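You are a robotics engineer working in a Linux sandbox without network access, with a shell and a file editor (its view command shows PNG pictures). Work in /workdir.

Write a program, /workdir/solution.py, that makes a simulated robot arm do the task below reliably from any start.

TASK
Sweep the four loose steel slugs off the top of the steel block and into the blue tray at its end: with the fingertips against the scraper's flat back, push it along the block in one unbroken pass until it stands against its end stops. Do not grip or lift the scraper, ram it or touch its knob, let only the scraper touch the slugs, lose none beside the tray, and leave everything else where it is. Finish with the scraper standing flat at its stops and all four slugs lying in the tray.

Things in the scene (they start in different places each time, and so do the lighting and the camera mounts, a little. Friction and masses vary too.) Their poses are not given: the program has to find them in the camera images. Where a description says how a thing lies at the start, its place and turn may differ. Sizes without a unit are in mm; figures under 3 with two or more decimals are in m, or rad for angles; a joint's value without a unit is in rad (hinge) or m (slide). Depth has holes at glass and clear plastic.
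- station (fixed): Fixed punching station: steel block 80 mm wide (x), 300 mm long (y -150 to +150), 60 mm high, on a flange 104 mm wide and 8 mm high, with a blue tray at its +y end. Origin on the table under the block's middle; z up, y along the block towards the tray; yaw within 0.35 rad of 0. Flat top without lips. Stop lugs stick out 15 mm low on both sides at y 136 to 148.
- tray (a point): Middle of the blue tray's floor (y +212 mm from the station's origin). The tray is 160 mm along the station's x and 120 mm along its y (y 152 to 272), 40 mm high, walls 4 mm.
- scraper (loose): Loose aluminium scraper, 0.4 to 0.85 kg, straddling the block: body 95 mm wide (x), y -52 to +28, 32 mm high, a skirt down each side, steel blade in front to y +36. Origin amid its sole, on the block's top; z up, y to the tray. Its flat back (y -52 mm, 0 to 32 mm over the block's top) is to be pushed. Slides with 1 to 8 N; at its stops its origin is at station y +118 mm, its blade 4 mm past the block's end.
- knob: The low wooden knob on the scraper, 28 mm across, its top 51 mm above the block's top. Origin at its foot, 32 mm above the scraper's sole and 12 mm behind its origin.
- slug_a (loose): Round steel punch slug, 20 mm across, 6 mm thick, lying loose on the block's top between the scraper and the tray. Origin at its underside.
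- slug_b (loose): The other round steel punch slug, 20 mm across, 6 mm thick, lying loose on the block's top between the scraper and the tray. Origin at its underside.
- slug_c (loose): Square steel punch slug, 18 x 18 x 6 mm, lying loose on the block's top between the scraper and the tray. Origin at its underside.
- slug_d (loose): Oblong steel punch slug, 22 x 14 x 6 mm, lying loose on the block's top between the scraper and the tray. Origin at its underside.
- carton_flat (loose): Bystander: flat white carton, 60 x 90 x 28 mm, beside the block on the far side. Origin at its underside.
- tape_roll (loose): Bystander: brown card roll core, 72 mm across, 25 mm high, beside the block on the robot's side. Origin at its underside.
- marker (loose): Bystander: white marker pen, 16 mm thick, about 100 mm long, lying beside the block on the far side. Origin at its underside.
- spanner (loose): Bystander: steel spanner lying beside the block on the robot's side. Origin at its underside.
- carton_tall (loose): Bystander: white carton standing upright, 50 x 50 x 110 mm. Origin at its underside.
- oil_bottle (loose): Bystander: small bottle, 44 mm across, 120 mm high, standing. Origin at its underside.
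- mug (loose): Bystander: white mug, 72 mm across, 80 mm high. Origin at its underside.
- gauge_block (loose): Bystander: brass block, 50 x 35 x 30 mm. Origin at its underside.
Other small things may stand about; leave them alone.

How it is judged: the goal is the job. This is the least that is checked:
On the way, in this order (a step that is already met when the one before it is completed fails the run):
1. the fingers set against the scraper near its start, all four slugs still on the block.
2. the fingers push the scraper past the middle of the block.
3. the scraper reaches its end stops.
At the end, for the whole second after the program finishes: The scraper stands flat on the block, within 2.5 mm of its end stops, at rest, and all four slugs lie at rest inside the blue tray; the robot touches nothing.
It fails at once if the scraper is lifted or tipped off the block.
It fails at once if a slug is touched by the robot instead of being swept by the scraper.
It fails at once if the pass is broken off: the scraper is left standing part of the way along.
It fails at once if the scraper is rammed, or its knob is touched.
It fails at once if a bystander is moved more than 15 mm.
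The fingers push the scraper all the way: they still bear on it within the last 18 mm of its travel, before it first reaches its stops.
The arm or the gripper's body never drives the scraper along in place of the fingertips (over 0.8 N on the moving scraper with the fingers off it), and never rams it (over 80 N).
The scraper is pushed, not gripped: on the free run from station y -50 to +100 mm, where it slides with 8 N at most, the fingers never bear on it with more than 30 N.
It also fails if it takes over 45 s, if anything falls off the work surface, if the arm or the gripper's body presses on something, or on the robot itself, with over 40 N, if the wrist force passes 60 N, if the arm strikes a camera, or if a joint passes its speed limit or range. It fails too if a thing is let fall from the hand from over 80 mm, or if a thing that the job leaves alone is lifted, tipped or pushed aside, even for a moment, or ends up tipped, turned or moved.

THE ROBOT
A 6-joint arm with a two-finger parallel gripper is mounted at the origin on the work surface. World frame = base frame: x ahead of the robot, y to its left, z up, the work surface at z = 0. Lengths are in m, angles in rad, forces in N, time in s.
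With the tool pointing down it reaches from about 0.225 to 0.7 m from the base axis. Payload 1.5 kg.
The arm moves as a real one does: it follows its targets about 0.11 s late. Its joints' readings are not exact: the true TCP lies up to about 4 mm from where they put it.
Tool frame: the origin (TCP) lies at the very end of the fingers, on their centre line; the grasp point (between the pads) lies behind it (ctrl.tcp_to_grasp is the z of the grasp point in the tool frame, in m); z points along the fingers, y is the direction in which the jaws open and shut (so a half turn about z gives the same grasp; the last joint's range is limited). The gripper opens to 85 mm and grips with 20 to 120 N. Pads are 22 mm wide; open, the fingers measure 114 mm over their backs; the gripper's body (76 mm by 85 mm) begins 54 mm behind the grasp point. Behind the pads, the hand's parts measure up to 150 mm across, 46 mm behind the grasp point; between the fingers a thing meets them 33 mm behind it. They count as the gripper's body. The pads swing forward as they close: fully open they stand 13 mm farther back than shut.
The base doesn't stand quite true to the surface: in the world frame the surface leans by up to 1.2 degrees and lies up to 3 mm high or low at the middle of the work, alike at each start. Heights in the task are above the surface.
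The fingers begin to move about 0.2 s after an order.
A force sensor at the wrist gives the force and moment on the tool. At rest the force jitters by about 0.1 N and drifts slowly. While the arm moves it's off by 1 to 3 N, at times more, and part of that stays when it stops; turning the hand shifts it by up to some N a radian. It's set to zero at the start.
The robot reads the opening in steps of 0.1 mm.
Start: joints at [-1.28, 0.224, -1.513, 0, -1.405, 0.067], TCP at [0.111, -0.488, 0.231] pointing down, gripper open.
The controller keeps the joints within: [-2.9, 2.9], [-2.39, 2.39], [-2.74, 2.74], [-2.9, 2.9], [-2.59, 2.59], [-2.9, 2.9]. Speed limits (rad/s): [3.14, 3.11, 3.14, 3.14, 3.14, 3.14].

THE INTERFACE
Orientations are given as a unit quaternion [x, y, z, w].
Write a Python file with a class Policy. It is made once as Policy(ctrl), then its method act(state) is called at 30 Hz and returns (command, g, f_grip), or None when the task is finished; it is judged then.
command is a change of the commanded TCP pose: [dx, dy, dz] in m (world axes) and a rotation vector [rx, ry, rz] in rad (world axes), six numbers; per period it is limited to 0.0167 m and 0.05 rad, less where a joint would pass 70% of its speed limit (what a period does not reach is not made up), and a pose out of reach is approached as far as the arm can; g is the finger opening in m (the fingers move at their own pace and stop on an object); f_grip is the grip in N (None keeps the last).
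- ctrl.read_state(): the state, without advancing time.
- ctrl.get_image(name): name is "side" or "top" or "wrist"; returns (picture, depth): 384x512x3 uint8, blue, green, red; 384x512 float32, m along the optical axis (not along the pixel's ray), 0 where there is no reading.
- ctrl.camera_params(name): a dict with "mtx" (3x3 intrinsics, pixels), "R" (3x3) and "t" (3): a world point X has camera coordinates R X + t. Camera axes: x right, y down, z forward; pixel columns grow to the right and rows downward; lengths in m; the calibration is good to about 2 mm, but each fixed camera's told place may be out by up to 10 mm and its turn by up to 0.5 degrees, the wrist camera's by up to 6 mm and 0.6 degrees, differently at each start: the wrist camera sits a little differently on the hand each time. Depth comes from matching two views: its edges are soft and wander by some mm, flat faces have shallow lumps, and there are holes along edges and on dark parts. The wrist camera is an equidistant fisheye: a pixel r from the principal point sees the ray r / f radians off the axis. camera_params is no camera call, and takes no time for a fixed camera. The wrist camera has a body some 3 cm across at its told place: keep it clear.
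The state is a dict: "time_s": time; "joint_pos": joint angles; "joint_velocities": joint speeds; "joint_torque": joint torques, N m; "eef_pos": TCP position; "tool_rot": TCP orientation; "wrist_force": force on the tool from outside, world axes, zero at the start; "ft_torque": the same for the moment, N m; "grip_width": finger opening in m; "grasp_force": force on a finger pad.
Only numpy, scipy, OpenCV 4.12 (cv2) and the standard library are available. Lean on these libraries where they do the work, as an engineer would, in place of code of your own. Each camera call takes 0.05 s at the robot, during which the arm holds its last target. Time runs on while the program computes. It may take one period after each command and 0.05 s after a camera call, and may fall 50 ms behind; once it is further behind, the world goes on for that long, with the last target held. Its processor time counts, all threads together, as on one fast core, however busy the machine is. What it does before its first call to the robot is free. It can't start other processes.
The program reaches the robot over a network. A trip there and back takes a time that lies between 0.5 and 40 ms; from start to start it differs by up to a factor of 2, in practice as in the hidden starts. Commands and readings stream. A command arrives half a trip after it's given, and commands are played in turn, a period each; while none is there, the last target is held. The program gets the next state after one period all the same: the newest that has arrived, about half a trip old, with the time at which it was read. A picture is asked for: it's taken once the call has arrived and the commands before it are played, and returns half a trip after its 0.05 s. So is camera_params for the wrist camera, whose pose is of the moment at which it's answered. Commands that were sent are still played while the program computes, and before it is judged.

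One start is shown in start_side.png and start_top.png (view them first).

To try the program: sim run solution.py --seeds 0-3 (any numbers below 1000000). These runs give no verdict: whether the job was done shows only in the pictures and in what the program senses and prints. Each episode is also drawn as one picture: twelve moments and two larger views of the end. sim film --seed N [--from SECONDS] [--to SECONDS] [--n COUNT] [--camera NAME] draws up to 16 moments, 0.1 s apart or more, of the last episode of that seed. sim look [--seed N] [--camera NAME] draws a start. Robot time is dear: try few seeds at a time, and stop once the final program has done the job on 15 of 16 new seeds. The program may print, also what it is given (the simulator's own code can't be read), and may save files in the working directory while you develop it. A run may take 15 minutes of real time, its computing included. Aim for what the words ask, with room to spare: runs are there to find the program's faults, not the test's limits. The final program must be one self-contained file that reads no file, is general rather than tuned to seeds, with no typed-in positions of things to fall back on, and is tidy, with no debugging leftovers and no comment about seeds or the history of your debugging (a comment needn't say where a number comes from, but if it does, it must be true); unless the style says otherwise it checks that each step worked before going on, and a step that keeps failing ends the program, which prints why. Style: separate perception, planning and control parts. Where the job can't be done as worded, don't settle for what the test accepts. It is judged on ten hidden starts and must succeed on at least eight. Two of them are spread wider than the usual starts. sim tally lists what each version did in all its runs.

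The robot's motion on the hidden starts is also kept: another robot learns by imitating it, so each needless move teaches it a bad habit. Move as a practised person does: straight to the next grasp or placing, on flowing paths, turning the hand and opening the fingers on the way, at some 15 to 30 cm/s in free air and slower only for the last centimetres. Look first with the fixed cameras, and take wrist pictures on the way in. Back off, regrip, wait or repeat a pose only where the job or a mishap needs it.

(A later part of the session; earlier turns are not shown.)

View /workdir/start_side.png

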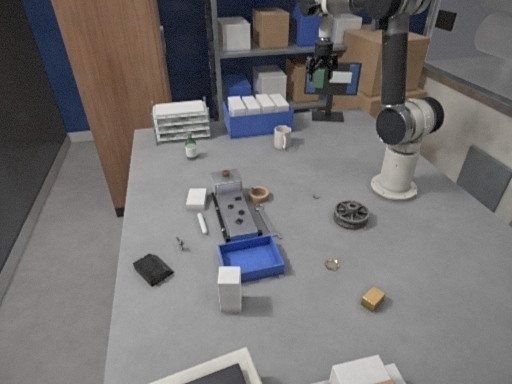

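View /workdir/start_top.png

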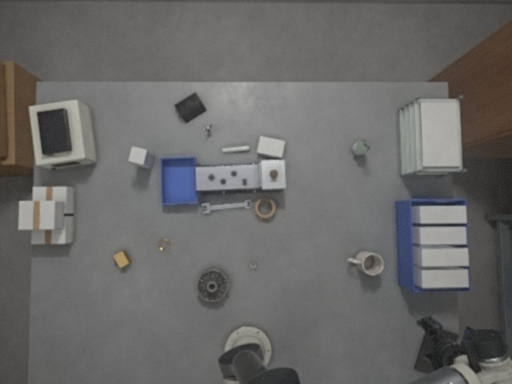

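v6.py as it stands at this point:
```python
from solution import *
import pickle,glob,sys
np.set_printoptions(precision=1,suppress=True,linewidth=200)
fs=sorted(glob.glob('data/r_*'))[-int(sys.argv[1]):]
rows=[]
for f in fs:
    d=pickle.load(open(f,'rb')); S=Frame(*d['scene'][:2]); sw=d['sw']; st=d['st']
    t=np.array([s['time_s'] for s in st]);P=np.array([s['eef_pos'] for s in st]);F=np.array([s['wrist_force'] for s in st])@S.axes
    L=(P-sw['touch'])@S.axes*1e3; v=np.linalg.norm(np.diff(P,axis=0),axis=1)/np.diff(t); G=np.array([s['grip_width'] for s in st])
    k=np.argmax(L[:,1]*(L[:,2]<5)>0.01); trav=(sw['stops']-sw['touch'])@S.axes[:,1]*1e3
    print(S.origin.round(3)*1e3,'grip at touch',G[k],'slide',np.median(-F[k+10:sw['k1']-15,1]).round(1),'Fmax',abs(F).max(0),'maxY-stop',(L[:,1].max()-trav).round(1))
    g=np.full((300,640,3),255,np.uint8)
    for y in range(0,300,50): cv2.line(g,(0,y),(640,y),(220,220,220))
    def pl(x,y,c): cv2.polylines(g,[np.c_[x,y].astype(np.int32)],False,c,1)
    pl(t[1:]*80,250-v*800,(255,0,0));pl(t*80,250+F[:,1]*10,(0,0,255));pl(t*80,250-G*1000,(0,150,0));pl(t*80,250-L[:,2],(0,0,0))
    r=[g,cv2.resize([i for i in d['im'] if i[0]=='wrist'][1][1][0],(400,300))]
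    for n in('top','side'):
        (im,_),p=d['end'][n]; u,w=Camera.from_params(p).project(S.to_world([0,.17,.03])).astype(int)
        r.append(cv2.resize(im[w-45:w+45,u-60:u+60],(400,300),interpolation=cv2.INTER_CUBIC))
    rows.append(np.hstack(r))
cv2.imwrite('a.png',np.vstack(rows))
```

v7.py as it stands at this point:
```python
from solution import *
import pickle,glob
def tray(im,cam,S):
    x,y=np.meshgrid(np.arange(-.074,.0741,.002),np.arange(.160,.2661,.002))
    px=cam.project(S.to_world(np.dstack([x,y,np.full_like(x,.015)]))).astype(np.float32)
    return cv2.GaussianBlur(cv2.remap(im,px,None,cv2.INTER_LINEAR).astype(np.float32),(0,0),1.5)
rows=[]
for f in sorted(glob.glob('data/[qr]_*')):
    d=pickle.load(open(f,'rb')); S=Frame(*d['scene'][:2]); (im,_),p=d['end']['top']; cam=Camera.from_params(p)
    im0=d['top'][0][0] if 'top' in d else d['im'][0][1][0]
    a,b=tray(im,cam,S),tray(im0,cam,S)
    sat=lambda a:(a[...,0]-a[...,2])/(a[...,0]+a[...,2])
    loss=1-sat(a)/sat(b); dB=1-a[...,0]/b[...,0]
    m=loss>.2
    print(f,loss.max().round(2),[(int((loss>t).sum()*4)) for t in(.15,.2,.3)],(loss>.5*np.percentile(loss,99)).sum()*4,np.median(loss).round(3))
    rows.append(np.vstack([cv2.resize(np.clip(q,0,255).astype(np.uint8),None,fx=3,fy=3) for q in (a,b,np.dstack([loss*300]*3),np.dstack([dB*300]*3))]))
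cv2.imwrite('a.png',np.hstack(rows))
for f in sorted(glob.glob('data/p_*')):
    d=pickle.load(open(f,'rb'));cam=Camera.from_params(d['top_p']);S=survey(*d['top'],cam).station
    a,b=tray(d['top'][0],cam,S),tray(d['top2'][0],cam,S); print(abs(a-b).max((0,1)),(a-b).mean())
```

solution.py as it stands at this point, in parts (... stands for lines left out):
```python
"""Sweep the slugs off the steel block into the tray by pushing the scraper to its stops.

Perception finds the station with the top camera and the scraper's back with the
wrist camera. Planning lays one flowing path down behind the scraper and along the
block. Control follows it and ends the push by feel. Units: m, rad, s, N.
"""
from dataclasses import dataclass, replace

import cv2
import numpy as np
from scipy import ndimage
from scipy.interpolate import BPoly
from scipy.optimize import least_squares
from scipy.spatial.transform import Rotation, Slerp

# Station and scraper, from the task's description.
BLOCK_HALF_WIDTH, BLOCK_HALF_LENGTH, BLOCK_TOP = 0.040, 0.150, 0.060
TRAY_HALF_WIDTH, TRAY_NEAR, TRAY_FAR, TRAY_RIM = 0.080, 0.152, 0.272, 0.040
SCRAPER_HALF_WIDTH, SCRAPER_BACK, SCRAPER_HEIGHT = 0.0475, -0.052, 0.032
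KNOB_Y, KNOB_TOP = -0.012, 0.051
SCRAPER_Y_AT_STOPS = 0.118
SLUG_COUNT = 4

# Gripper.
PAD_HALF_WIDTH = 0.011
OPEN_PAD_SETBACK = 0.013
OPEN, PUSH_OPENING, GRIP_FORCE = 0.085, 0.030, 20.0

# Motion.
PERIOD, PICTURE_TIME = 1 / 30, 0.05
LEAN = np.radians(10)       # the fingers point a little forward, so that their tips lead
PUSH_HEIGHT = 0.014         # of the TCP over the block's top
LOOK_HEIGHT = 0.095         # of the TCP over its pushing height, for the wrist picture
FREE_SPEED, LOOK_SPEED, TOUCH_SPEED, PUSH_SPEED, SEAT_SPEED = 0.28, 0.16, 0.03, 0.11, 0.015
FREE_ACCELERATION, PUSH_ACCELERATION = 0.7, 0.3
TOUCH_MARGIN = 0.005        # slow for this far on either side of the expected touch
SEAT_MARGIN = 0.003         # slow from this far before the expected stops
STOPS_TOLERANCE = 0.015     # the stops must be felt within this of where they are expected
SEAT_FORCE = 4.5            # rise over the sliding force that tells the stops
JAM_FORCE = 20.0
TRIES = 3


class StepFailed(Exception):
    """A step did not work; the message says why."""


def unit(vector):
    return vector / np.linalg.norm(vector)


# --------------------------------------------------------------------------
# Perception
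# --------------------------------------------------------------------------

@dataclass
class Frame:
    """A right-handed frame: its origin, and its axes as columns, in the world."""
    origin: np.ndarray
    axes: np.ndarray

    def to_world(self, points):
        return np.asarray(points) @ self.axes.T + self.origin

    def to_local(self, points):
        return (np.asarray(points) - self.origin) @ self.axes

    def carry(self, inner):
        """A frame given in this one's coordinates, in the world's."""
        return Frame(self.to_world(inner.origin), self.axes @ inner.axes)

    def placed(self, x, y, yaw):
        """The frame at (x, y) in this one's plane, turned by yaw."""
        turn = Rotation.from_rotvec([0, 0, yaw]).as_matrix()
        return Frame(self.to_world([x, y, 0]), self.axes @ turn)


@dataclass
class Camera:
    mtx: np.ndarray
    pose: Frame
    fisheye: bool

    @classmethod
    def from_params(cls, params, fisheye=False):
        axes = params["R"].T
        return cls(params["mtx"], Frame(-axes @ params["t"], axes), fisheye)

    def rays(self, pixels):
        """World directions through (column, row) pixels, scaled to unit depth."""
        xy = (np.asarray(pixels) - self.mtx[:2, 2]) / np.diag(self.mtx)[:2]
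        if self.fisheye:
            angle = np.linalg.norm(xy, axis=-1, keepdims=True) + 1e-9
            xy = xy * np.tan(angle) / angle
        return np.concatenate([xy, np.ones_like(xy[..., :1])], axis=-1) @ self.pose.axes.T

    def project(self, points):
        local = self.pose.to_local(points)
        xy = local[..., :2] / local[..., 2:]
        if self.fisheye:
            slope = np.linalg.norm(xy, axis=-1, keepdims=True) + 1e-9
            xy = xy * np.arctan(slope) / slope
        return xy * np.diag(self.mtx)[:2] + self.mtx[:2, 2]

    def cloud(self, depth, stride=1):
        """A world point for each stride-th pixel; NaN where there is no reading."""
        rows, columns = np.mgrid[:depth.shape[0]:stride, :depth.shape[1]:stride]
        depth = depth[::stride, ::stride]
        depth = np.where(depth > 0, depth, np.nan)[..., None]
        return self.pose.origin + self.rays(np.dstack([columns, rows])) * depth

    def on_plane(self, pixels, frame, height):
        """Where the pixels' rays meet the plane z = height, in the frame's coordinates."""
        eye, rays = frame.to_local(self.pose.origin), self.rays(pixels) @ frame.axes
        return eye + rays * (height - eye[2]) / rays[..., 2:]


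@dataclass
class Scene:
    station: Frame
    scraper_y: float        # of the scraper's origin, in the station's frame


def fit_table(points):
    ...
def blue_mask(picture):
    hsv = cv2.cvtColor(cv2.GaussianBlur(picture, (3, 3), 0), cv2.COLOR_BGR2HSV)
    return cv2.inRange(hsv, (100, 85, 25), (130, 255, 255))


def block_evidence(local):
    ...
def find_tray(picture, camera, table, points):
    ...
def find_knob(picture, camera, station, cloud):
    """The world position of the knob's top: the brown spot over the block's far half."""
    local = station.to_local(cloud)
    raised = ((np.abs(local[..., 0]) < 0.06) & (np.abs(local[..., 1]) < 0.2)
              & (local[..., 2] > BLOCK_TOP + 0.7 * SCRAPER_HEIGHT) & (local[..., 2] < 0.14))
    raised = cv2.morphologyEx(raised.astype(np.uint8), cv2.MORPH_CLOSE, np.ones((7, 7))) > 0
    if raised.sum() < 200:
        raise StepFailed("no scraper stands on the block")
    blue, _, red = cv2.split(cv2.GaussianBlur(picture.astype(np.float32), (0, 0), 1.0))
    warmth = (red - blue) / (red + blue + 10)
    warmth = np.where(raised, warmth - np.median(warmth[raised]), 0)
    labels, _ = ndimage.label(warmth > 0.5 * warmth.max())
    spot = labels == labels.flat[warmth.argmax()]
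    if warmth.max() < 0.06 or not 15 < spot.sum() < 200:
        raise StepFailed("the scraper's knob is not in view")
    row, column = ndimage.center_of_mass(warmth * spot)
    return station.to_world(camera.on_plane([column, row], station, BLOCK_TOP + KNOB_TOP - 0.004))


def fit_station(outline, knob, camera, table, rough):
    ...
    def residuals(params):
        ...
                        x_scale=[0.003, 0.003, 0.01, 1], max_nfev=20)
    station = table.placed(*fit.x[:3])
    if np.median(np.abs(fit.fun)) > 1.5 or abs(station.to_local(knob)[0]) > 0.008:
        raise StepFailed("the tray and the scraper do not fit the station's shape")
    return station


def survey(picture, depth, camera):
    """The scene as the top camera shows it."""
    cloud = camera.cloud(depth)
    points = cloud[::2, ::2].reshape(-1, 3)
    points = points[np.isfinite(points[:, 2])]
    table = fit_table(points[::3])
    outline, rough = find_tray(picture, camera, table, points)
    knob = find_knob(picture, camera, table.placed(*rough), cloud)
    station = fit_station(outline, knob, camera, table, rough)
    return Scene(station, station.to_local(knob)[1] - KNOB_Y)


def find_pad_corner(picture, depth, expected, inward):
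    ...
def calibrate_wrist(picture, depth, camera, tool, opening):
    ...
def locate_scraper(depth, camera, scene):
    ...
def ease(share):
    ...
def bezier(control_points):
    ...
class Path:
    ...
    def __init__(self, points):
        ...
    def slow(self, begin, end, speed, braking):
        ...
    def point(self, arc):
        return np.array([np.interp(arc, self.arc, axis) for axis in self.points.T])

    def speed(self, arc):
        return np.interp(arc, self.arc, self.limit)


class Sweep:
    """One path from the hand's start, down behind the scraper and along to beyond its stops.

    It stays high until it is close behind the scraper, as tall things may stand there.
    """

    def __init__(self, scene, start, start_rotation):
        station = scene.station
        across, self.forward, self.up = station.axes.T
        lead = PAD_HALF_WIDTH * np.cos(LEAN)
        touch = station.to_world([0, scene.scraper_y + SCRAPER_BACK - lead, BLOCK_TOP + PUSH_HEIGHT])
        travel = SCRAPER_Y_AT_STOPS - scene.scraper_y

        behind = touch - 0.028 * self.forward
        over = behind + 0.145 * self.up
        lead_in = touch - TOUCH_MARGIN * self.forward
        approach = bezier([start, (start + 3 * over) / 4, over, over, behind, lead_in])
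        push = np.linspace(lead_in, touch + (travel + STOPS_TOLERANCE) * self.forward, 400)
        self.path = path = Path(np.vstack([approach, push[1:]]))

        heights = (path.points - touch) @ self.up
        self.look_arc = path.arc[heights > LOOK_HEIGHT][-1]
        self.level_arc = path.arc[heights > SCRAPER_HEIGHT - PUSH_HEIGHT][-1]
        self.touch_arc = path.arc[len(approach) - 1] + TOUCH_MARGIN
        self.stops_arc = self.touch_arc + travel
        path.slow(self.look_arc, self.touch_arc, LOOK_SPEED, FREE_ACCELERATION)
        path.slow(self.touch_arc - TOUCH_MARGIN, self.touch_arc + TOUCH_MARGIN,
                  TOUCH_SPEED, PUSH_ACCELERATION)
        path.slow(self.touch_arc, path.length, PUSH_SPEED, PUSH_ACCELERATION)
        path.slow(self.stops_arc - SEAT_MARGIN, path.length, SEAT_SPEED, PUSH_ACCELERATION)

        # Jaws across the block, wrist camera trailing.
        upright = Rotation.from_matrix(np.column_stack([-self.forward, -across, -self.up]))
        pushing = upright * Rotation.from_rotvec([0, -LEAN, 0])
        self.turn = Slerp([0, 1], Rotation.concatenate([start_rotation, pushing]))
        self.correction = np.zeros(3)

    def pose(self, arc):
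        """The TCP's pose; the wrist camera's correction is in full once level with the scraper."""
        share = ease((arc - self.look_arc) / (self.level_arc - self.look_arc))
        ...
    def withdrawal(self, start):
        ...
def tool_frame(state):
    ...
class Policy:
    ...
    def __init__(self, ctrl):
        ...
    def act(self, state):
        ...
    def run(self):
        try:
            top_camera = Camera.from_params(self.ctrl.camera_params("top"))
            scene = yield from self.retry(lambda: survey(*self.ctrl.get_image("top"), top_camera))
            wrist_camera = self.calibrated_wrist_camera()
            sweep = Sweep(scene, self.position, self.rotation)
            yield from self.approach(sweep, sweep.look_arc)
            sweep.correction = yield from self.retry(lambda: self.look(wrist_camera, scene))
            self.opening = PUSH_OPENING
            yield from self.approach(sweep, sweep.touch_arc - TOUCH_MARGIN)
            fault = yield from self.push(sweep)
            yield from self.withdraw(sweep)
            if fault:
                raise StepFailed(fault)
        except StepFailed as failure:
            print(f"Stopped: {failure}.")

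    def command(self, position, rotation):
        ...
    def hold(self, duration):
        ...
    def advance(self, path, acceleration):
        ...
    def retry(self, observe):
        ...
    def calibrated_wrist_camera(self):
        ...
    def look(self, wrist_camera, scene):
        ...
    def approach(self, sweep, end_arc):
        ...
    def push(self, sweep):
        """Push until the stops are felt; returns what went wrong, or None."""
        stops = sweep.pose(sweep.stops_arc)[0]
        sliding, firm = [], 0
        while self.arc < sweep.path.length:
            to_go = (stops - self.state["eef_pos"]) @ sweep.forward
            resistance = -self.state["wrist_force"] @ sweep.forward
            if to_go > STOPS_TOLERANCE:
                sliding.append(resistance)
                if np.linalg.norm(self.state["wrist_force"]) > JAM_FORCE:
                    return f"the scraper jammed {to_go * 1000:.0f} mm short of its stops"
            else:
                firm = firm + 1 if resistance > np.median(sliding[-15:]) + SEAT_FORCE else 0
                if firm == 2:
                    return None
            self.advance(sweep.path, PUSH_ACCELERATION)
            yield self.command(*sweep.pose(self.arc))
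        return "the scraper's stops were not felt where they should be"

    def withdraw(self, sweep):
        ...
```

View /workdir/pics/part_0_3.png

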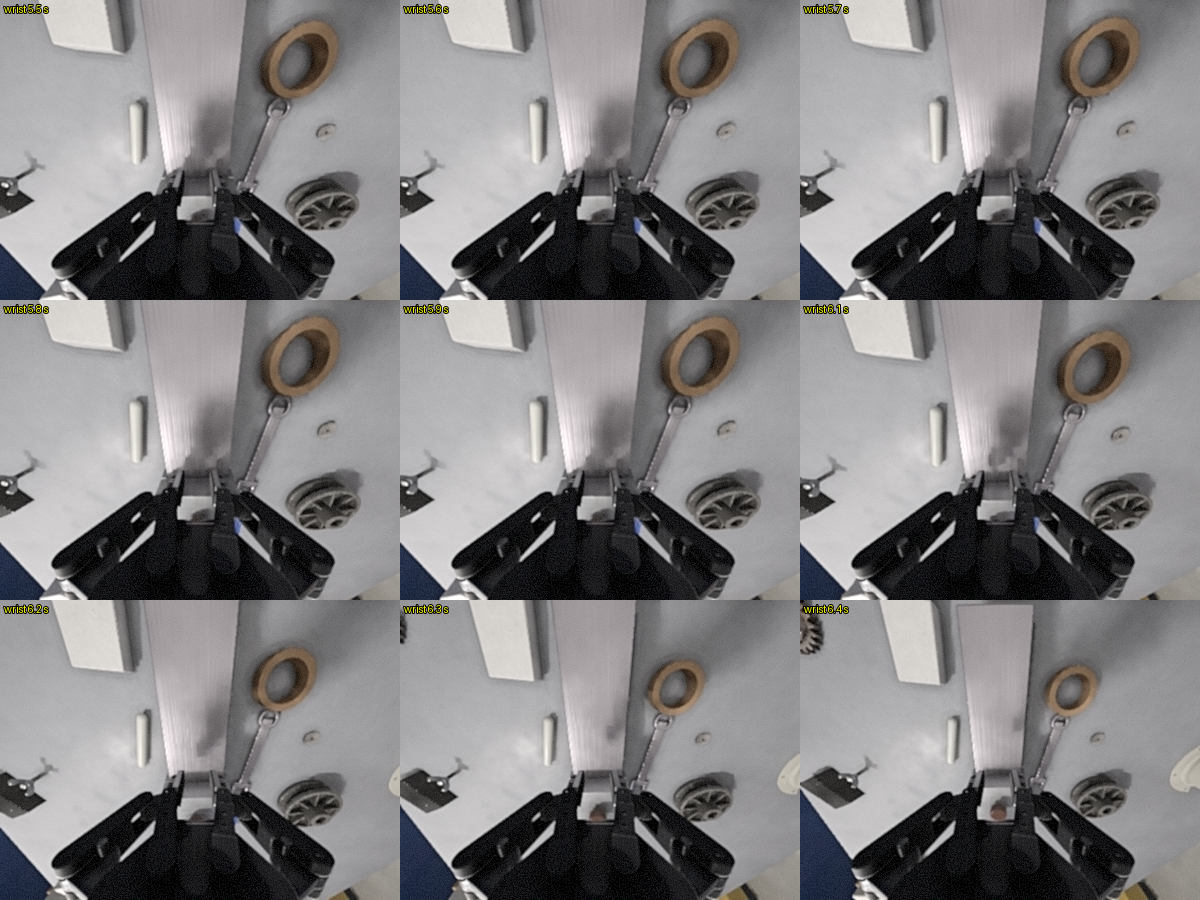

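```bash
cd /workdir; python3 - <<'E'
s=open('solution.py').read()
def rep(a,b):
    global s
    assert s.count(a)==1,a
    s=s.replace(a,b)
rep("SLUG_COUNT = 4\n","SLUGS_AREA = 2 * np.pi * 0.010 ** 2 + 0.018 * 0.018 + 0.022 * 0.014\n")
rep("block. Control follows it and ends the push by feel. Units: m, rad, s, N.","block. Control follows it, ends the push by feel and checks the tray.\nUnits: m, rad, s, N.")
rep("the brown spot over the block's far half","the brown spot on what stands on the block")
rep("(100, 85, 25)","(100, 75, 25)")
rep("PUSH_HEIGHT = 0.014 ","PUSH_HEIGHT = 0.015 ")
rep("TRIES = 3\n","""
# Checks.
TRIES = 3
TRAY_CELL = 0.002           # resolution of the tray's floor view
STILL_CHANGE = 8            # grey levels by which the view of a still tray may change
SETTLE_TIME = 8.0
""")
rep('''    scraper_y: float        # of the scraper's origin, in the station's frame
''','''    scraper_y: float        # of the scraper's origin, in the station's frame
    empty_tray: np.ndarray  # the tray's floor view before the sweep
''')
rep('''def survey(''','''def tray_view(picture, camera, station):
    """The picture's blue channel over the tray's floor, resampled square to the station."""
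    x, y = np.meshgrid(np.arange(-TRAY_HALF_WIDTH + 0.004, TRAY_HALF_WIDTH - 0.003, TRAY_CELL),
                       np.arange(TRAY_NEAR + 0.004, TRAY_FAR - 0.003, TRAY_CELL))
    pixels = camera.project(station.to_world(np.dstack([x, y, np.full_like(x, 0.006)])))
    view = cv2.remap(picture[..., 0], pixels.astype(np.float32), None, cv2.INTER_LINEAR)
    return cv2.GaussianBlur(view.astype(np.float32), (0, 0), 1.5)


def slug_area(view, empty_view):
    """The area of the tray's floor that small dark things now cover; broad shadows don't count."""
    darkening = np.maximum(1 - view / (empty_view + 1), 0)
    spots = ndimage.white_tophat(darkening, size=round(0.06 / TRAY_CELL))
    return np.sum(spots > max(0.12, 0.45 * spots.max())) * TRAY_CELL ** 2


def survey(''')
rep("[1] - KNOB_Y)","[1] - KNOB_Y, tray_view(picture, camera, station))")
rep('''            fault = yield from self.push(sweep)
            yield from self.withdraw(sweep)
            if fault:
                raise StepFailed(fault)
''','''            fault = yield from self.push(sweep)
            yield from self.withdraw(sweep)
            if fault:
                raise StepFailed(fault)
            yield from self.check_tray(top_camera, scene)
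            print("Done: the scraper is at its stops and the slugs lie still in the tray.")
''')
s+='''
    def check_tray(self, camera, scene):
        """Wait for rolling slugs to settle, then see that the tray holds the slugs."""
        deadline = self.state["time_s"] + SETTLE_TIME
        previous = None
        while True:
            yield from self.hold(0.2)
            view = tray_view(self.ctrl.get_image("top")[0], camera, scene.station)
            if previous is not None and np.abs(view - previous).max() < STILL_CHANGE:
                break
            if self.state["time_s"] > deadline:
                raise StepFailed("the slugs in the tray do not come to rest")
            previous = view
        share = slug_area(view, scene.empty_tray) / SLUGS_AREA
        if share < 0.75:
            raise StepFailed(f"only {share:.0%} of the four slugs' area shows in the tray")
'''
open('solution.py','w').write(s)
E
cat > v8.py <<'E'
from solution import *
import pickle,glob,sys
for f in sorted(glob.glob('data/[qr]_*'))[-int(sys.argv[1]):]:
    d=pickle.load(open(f,'rb')); S=Frame(*d['scene'][:2]); (im,de),p=d['end']['top']; cam=Camera.from_params(p)
    im0=d['top'][0][0] if 'top' in d else d['im'][0][1][0]
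    out=['share %.2f'%(slug_area(tray_view(im,cam,S),tray_view(im0,cam,S))/SLUGS_AREA)]
    try: out.append('top knob-> %.1f'%((S.to_local(find_knob(im,cam,S,cam.cloud(de)))[1]-KNOB_Y)*1e3))
    except StepFailed as e: out.append('hidden')
    if 'wc' in d:
        m,o,a=d['wc']; T=tool_frame(d['st'][-1]); c=Camera(m,T.carry(Frame(o,a)),True)
        S2=Frame(S.origin+d['sw']['corr'],S.axes); x,y,z=S2.to_local(c.cloud(d['end']['wrist'][0][1])).reshape(-1,3).T
        back=np.median(y[(abs(x)<.035)&(z>.068)&(z<.084)&(abs(y-.066)<.015)])
        tip=max(S2.to_local(s['eef_pos'])[1] for s in d['st'])+.0108
        out.append('back %.1f deepest tip %.1f'%(back*1e3,tip*1e3))
        out.append('block top rear %.1f front %.1f'%tuple(1e3*np.median(z[(abs(x)<.025)&(abs(y-q)<.02)&(z<.08)]) for q in(-.1,.03)))
    print(*out)
E
python3 v8.py 7; cat solution.py log_tail.py > dbg.py; sim run dbg.py --seeds 100-105 | grep -v drawn; python3 v6.py 6; python3 v8.py 6
```

View /workdir/a.png

```text
share 1.64 top knob-> 120.5
share 1.50 top knob-> 118.1
share 1.57 top knob-> 118.8
share 1.49 top knob-> 120.3 back 70.9 deepest tip 70.9 block top rear 56.5 front 56.0
share 1.73 hidden back 66.3 deepest tip 66.9 block top rear 57.1 front 58.2
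share 1.74 top knob-> 118.6 back 68.0 deepest tip 68.2 block top rear 55.7 front 55.8
share 1.16 top knob-> 119.5 back 70.4 deepest tip 69.8 block top rear 56.0 front 55.6
seed 100: ran (8.21 s)
  peaks (forces smoothed over 0.04 s; joint_speed as a share of its limit): {'wrist_N': 10.86, 'joint_speed': 0.33}
  printed:
    st [ 0.476 -0.067  0.005] yaw -0.33 corr [-4.6 13.6 -9.5] felt at 2.2
    Done: the scraper is at its stops and the slugs lie still in the tray.
seed 101: ran (8.84 s)
  peaks (forces smoothed over 0.04 s; joint_speed as a share of its limit): {'wrist_N': 9.51, 'joint_speed': 0.28}
  printed:
    st [ 0.662 -0.028  0.   ] yaw 0.06 corr [-2.7  2.2 -7.5] felt at 0.4
    Done: the scraper is at its stops and the slugs lie still in the tray.
seed 102: ran (8.03 s)
  peaks (forces smoothed over 0.04 s; joint_speed as a share of its limit): {'wrist_N': 14.65, 'joint_speed': 0.27}
  printed:
    st [0.437 0.    0.   ] yaw -0.13 corr [-11.6  -5.5  -3.2] felt at -2.6
    Done: the scraper is at its stops and the slugs lie still in the tray.
seed 103: ran (9.23 s)
  peaks (forces smoothed over 0.04 s; joint_speed as a share of its limit): {'wrist_N': 9.61, 'joint_speed': 0.35}
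  printed:
    st [ 0.616 -0.062  0.009] yaw 0.25 corr [ -4.6 -13.6 -15.4] felt at 6.4
    Done: the scraper is at its stops and the slugs lie still in the tray.
seed 104: ran (8.61 s)
  peaks (forces smoothed over 0.04 s; joint_speed as a share of its limit): {'wrist_N': 11.15, 'joint_speed': 0.25}
  printed:
    st [ 0.553 -0.135 -0.003] yaw 0.16 corr [ 5.  -6.3 -2.2] felt at 1.0
    Done: the scraper is at its stops and the slugs lie still in the tray.
seed 105: ran (8.87 s)
  peaks (forces smoothed over 0.04 s; joint_speed as a share of its limit): {'wrist_N': 11.83, 'joint_speed': 0.24}
  printed:
    st [ 0.592 -0.02  -0.004] yaw 0.28 corr [-11.9  -7.7  -2.1] felt at 1.5
    Done: the scraper is at its stops and the slugs lie still in the tray.
6 run
[437.   0.   0.] grip at touch 0.030056 slide 1.0 Fmax [ 3.2 13.6  6. ] maxY-stop -2.6
[476. -67.   5.] grip at touch 0.030056 slide 0.8 Fmax [ 2.6 11.   2.9] maxY-stop 2.2
[662. -28.   0.] grip at touch 0.030056 slide 1.3 Fmax [2.2 9.4 2.5] maxY-stop 0.5
[616. -62.   9.] grip at touch 0.030056 slide 1.1 Fmax [ 2.  10.4  2.2] maxY-stop 6.5
[ 553. -135.   -3.] grip at touch 0.030056 slide 1.0 Fmax [ 2.1 11.4  2. ] maxY-stop 1.1
[592. -20.  -4.] grip at touch 0.030056 slide 1.7 Fmax [ 2.7 12.4  2.1] maxY-stop 1.7
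share 3.23 top knob-> 116.3 back 62.0 deepest tip 63.4 block top rear 60.3 front 59.4
share 1.53 top knob-> 117.5 back 66.8 deepest tip 68.2 block top rear 60.0 front 60.1
share 2.55 top knob-> 115.5 back 64.9 deepest tip 66.5 block top rear 60.1 front 60.7
share 1.46 top knob-> 120.5 back 70.8 deepest tip 72.5 block top rear 60.6 front 60.6
share 1.71 top knob-> 116.5 back 65.3 deepest tip 67.0 block top rear 61.9 front 61.5
share 1.84 top knob-> 117.7 back 65.5 deepest tip 67.6 block top rear 61.7 front 61.0
```

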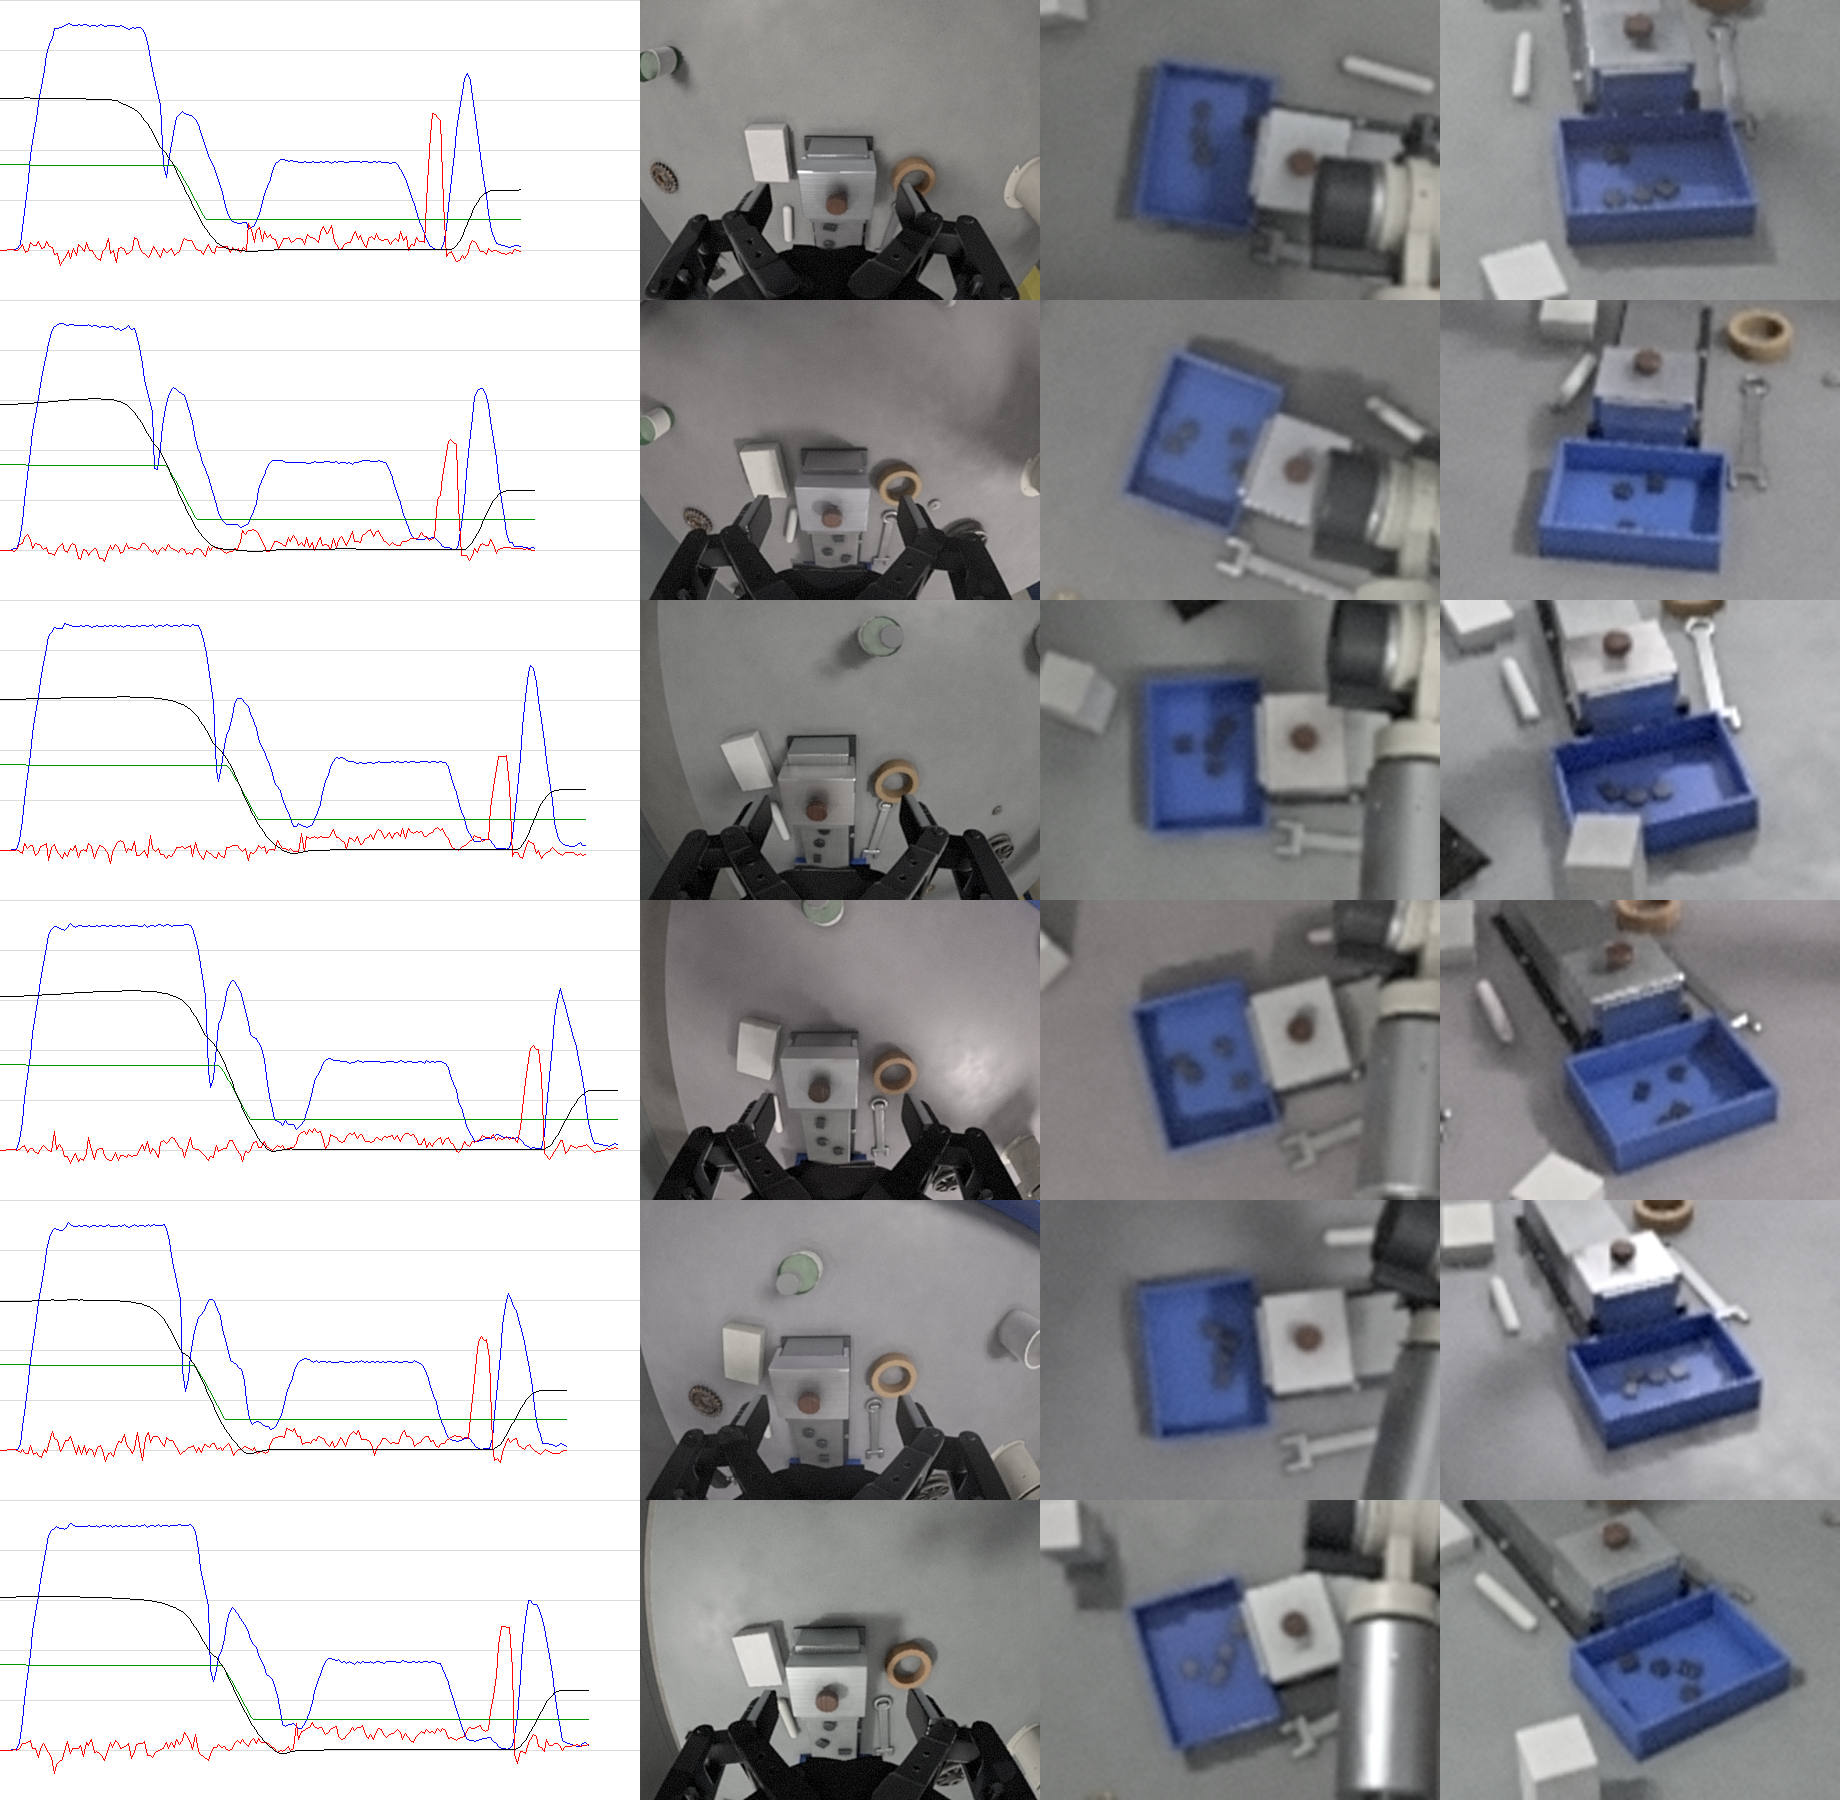

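```bash
cd /workdir; cat > v9.py <<'E'
from solution import *
import pickle,glob
np.set_printoptions(precision=2,suppress=True,linewidth=200)
A=[];B=[]
for f in sorted(glob.glob('data/r_*')):
    d=pickle.load(open(f,'rb')); st=d['st']; Q=np.array([s['joint_pos'] for s in st]);P=np.array([s['eef_pos'] for s in st])
    C=np.array(d['cmd']); print(d['scene'][0],'rmax',np.hypot(P[:,0],P[:,1]).max().round(3),Q.min(0),Q.max(0),'end err',(C[-1]-P[-1])*1e3)
    for s in st[::10]:
        A.append(np.r_[s['joint_pos'],s['eef_pos'],Rotation.from_quat(s['tool_rot']).apply([0,0,1])])
A=np.array(A)
def W(L): return A[:,6:9]-L*A[:,9:12]
def res(p):
    w=W(p[0]); return np.sum((w-[0,0,p[1]])**2,1)-(p[2]+p[3]*np.cos(A[:,2]+p[4]))
r=least_squares(res,[.25,.25,.3,.3,0]);print(r.x.round(4).tolist(),abs(r.fun).max(),'max wrist dist',np.sqrt(r.x[2]+abs(r.x[3])), 'used',np.linalg.norm(W(r.x[0])-[0,0,r.x[1]],axis=1).max())
E
python3 v9.py
```

```text
[ 0.56 -0.13 -0.  ] rmax 0.676 [-1.28  0.22 -1.52  0.   -1.67  0.07] [-0.18  0.95 -0.74  0.17 -1.22  1.19] end err [-0.31 -4.05  5.45]
[ 0.49 -0.02  0.  ] rmax 0.55 [-1.28  0.15 -1.73  0.   -1.51  0.07] [ 0.07  0.55 -1.32  0.18 -1.09  1.38] end err [ 0.57 -3.43  4.13]
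[ 0.55 -0.01 -0.01] rmax 0.621 [-1.28  0.17 -1.58  0.   -1.55  0.07] [ 0.06  0.76 -1.06  0.18 -1.16  1.34] end err [ 0.4  -3.47  4.37]
[ 0.54 -0.17  0.01] rmax 0.592 [-1.28  0.21 -1.52  0.   -1.53  0.07] [-0.23  0.64 -1.18  0.18 -1.13  1.56] end err [-0.36 -3.49  4.63]
[0.44 0.   0.  ] rmax 0.5 [-1.28  0.08 -1.94  0.   -1.45  0.07] [ 0.07  0.27 -1.51  0.2  -0.99  1.67] end err [ 0.15 -0.1  -0.03]
[ 0.48 -0.07  0.01] rmax 0.5 [-1.28  0.13 -1.79  0.   -1.45  0.07] [-0.02  0.35 -1.51  0.18 -1.02  1.79] end err [ 0.42 -0.05  0.47]
[ 0.66 -0.03  0.  ] rmax 0.699 [-1.28  0.19 -1.55  0.   -1.66  0.07] [ 0.02  0.97 -0.63  0.17 -1.29  1.49] end err [-0.06 -0.11 -0.64]
[ 0.62 -0.06  0.01] rmax 0.706 [-1.28  0.21 -1.53  0.   -1.77  0.07] [-0.05  1.07 -0.46  0.17 -1.26  1.21] end err [ 0.12 -0.18  0.17]
[ 0.55 -0.14 -0.  ] rmax 0.67 [-1.28  0.22 -1.52  0.   -1.67  0.07] [-0.18  0.94 -0.76  0.16 -1.22  1.18] end err [ 0.12 -0.17  0.14]
[ 0.59 -0.02 -0.  ] rmax 0.665 [-1.28  0.18 -1.56  0.   -1.64  0.07] [ 0.01  0.88 -0.79  0.17 -1.21  1.24] end err [ 0.15 -0.1   0.02]
[0.3148, 0.2797, 0.3028, 0.3061, -0.0016] 0.0026790893457003806 max wrist dist 0.7803277265922491 used 0.7585248973048669
```

```bash
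cd /workdir; python3 - <<'E'
s=open('solution.py').read()
def rep(a,b):
    global s
    assert s.count(a)==1,a
    s=s.replace(a,b)
rep("# Gripper.\n","# Robot.\nWRIST_REACH, WRIST_TO_TCP = 0.70, 0.315\n")
rep("PAD_HALF_WIDTH = 0.011","PAD_HALF_WIDTH, PAD_THICKNESS = 0.011, 0.0075")
rep("PUSH_HEIGHT = 0.015 ","MAX_ROLL = np.radians(15)   # of the fingers outward, where the reach calls for it\nPUSH_HEIGHT = 0.015 ")
rep("SEAT_MARGIN = 0.003 ","SEAT_MARGIN = 0.005 ")
rep("JAM_FORCE = 20.0\n","JAM_FORCE = 20.0\nLINE_TOLERANCE = 0.010      # how far the TCP may stray from the line of the push\n")
rep('''class Sweep:
''','''def pushing_attitude(station, place):
    """The hand's rotation for the push (jaws across the block, camera trailing) and its roll.

    The roll points the fingers outward as far as it takes to keep the wrist within reach.
    """
    across, forward, up = station.axes.T
    upright = Rotation.from_matrix(np.column_stack([-forward, -across, -up]))
    leaning = upright * Rotation.from_rotvec([0, -LEAN, 0])
    wrist = place - leaning.apply([0, 0, WRIST_TO_TCP])
    roll = np.clip((np.hypot(*wrist[:2]) - WRIST_REACH) / WRIST_TO_TCP, 0, MAX_ROLL)
    return Rotation.from_rotvec(-roll * forward) * leaning, roll


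class Sweep:
''')
rep('''        across, self.forward, self.up = station.axes.T
        lead = PAD_HALF_WIDTH * np.cos(LEAN)
        touch = station.to_world([0, scene.scraper_y + SCRAPER_BACK - lead, BLOCK_TOP + PUSH_HEIGHT])
        travel = SCRAPER_Y_AT_STOPS - scene.scraper_y

        behind = touch - 0.028 * self.forward
        over = behind + 0.145 * self.up
''','''        _, self.forward, self.up = station.axes.T
        touch_y = scene.scraper_y + SCRAPER_BACK - PAD_HALF_WIDTH * np.cos(LEAN)
        travel = SCRAPER_Y_AT_STOPS - scene.scraper_y
        pushing, roll = pushing_attitude(station, station.to_world([0, touch_y - RUN_UP, BLOCK_TOP]))
        finger_drop = (PUSH_OPENING / 2 + PAD_THICKNESS) * np.sin(roll)
        touch = station.to_world([0, touch_y, BLOCK_TOP + PUSH_HEIGHT + finger_drop / 2])

        behind = touch - RUN_UP * self.forward
        over = behind + TRANSIT_HEIGHT * self.up
''')
rep('''        # Jaws across the block, wrist camera trailing.
        upright = Rotation.from_matrix(np.column_stack([-self.forward, -across, -self.up]))
        pushing = upright * Rotation.from_rotvec([0, -LEAN, 0])
''','')
rep('''LOOK_HEIGHT = 0.095         # of the TCP over its pushing height, for the wrist picture
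''','''TRANSIT_HEIGHT = 0.140      # of the TCP over its pushing height, on the way there
LOOK_HEIGHT = 0.095         # the same, for the wrist picture
RUN_UP = 0.028              # how far behind the scraper the fingers come down
''')
rep('''            to_go = (stops - self.state["eef_pos"]) @ sweep.forward
''','''            to_stops = stops - self.state["eef_pos"]
            to_go = to_stops @ sweep.forward
            astray = np.linalg.norm(to_stops - to_go * sweep.forward)
            if self.arc > sweep.touch_arc + TOUCH_MARGIN and astray > LINE_TOLERANCE:
                return f"the fingers are {astray * 1000:.0f} mm off the line of the push"
''')
rep('''"""Wait for rolling slugs to settle, then see that the tray holds the slugs."""''','''"""Wait for rolling slugs to settle, then see that the tray holds slugs.

        Touching slugs and their shadows merge in the picture, so this is no exact count.
        """''')
rep("Done: the scraper is at its stops and the slugs lie still in the tray.","Done: the stops were felt, and slugs lie still in the tray.")
open('solution.py','w').write(s)
E
cat solution.py log_tail.py > dbg.py; (cat dbg.py; echo "WRIST_REACH=0.5") > dbg_roll.py; sim run dbg_roll.py --seeds 103-104 | grep -v drawn; sim run dbg.py --seeds 103 | grep -v drawn; python3 v6.py 3; python3 v8.py 3; python3 v9.py | tail -4
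```

View /workdir/a.png

```text
seed 103: ran (9.4 s)
  peaks (forces smoothed over 0.04 s; joint_speed as a share of its limit): {'wrist_N': 7.54, 'joint_speed': 0.19}
  printed:
    st [ 0.616 -0.062  0.009] yaw 0.25 corr [ -4.4 -13.8 -15.4] felt at 6.8
    Done: the stops were felt, and slugs lie still in the tray.
seed 104: ran (8.77 s)
  peaks (forces smoothed over 0.04 s; joint_speed as a share of its limit): {'wrist_N': 8.5, 'joint_speed': 0.16}
  printed:
    st [ 0.553 -0.135 -0.003] yaw 0.16 corr [ 4.8 -6.6 -2.3] felt at 1.5
    Done: the stops were felt, and slugs lie still in the tray.
2 run
seed 103: ran (9.33 s)
  peaks (forces smoothed over 0.04 s; joint_speed as a share of its limit): {'wrist_N': 8.66, 'joint_speed': 0.24}
  printed:
    st [ 0.616 -0.062  0.009] yaw 0.25 corr [ -4.3 -13.6 -15.4] felt at 6.5
    Done: the stops were felt, and slugs lie still in the tray.
1 run
[ 553. -135.   -3.] grip at touch 0.030056 slide 1.0 Fmax [2.1 8.8 1.8] maxY-stop 1.6
[616. -62.   9.] grip at touch 0.030056 slide 1.1 Fmax [1.9 8.3 2.1] maxY-stop 6.9
[616. -62.   9.] grip at touch 0.030056 slide 1.1 Fmax [1.9 9.4 2.1] maxY-stop 6.7
share 2.35 top knob-> 115.9 back 65.7 deepest tip 67.5 block top rear 62.0 front 61.4
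share 1.61 top knob-> 120.3 back 71.0 deepest tip 72.9 block top rear 61.0 front 60.8
share 1.56 top knob-> 120.3 back 70.6 deepest tip 72.6 block top rear 60.8 front 60.7
[ 0.55 -0.14 -0.  ] rmax 0.671 [-1.28  0.22 -1.67  0.   -1.44  0.07] [-0.23  0.75 -1.06  0.31 -0.92  0.99] end err [ 0.12 -0.06  0.1 ]
[ 0.62 -0.06  0.01] rmax 0.707 [-1.28  0.21 -1.54  0.   -1.45  0.07] [-0.1   0.85 -0.9   0.31 -0.94  1.04] end err [ 0.13 -0.03  0.13]
[ 0.62 -0.06  0.01] rmax 0.707 [-1.28  0.21 -1.53  0.   -1.59  0.07] [-0.07  0.94 -0.72  0.22 -1.09  1.14] end err [ 0.09 -0.14  0.14]
[0.2909, 0.2575, 0.3029, 0.3023, -0.0076] 0.004046347428604602 max wrist dist 0.7779078400044833 used 0.7557269219097188
```

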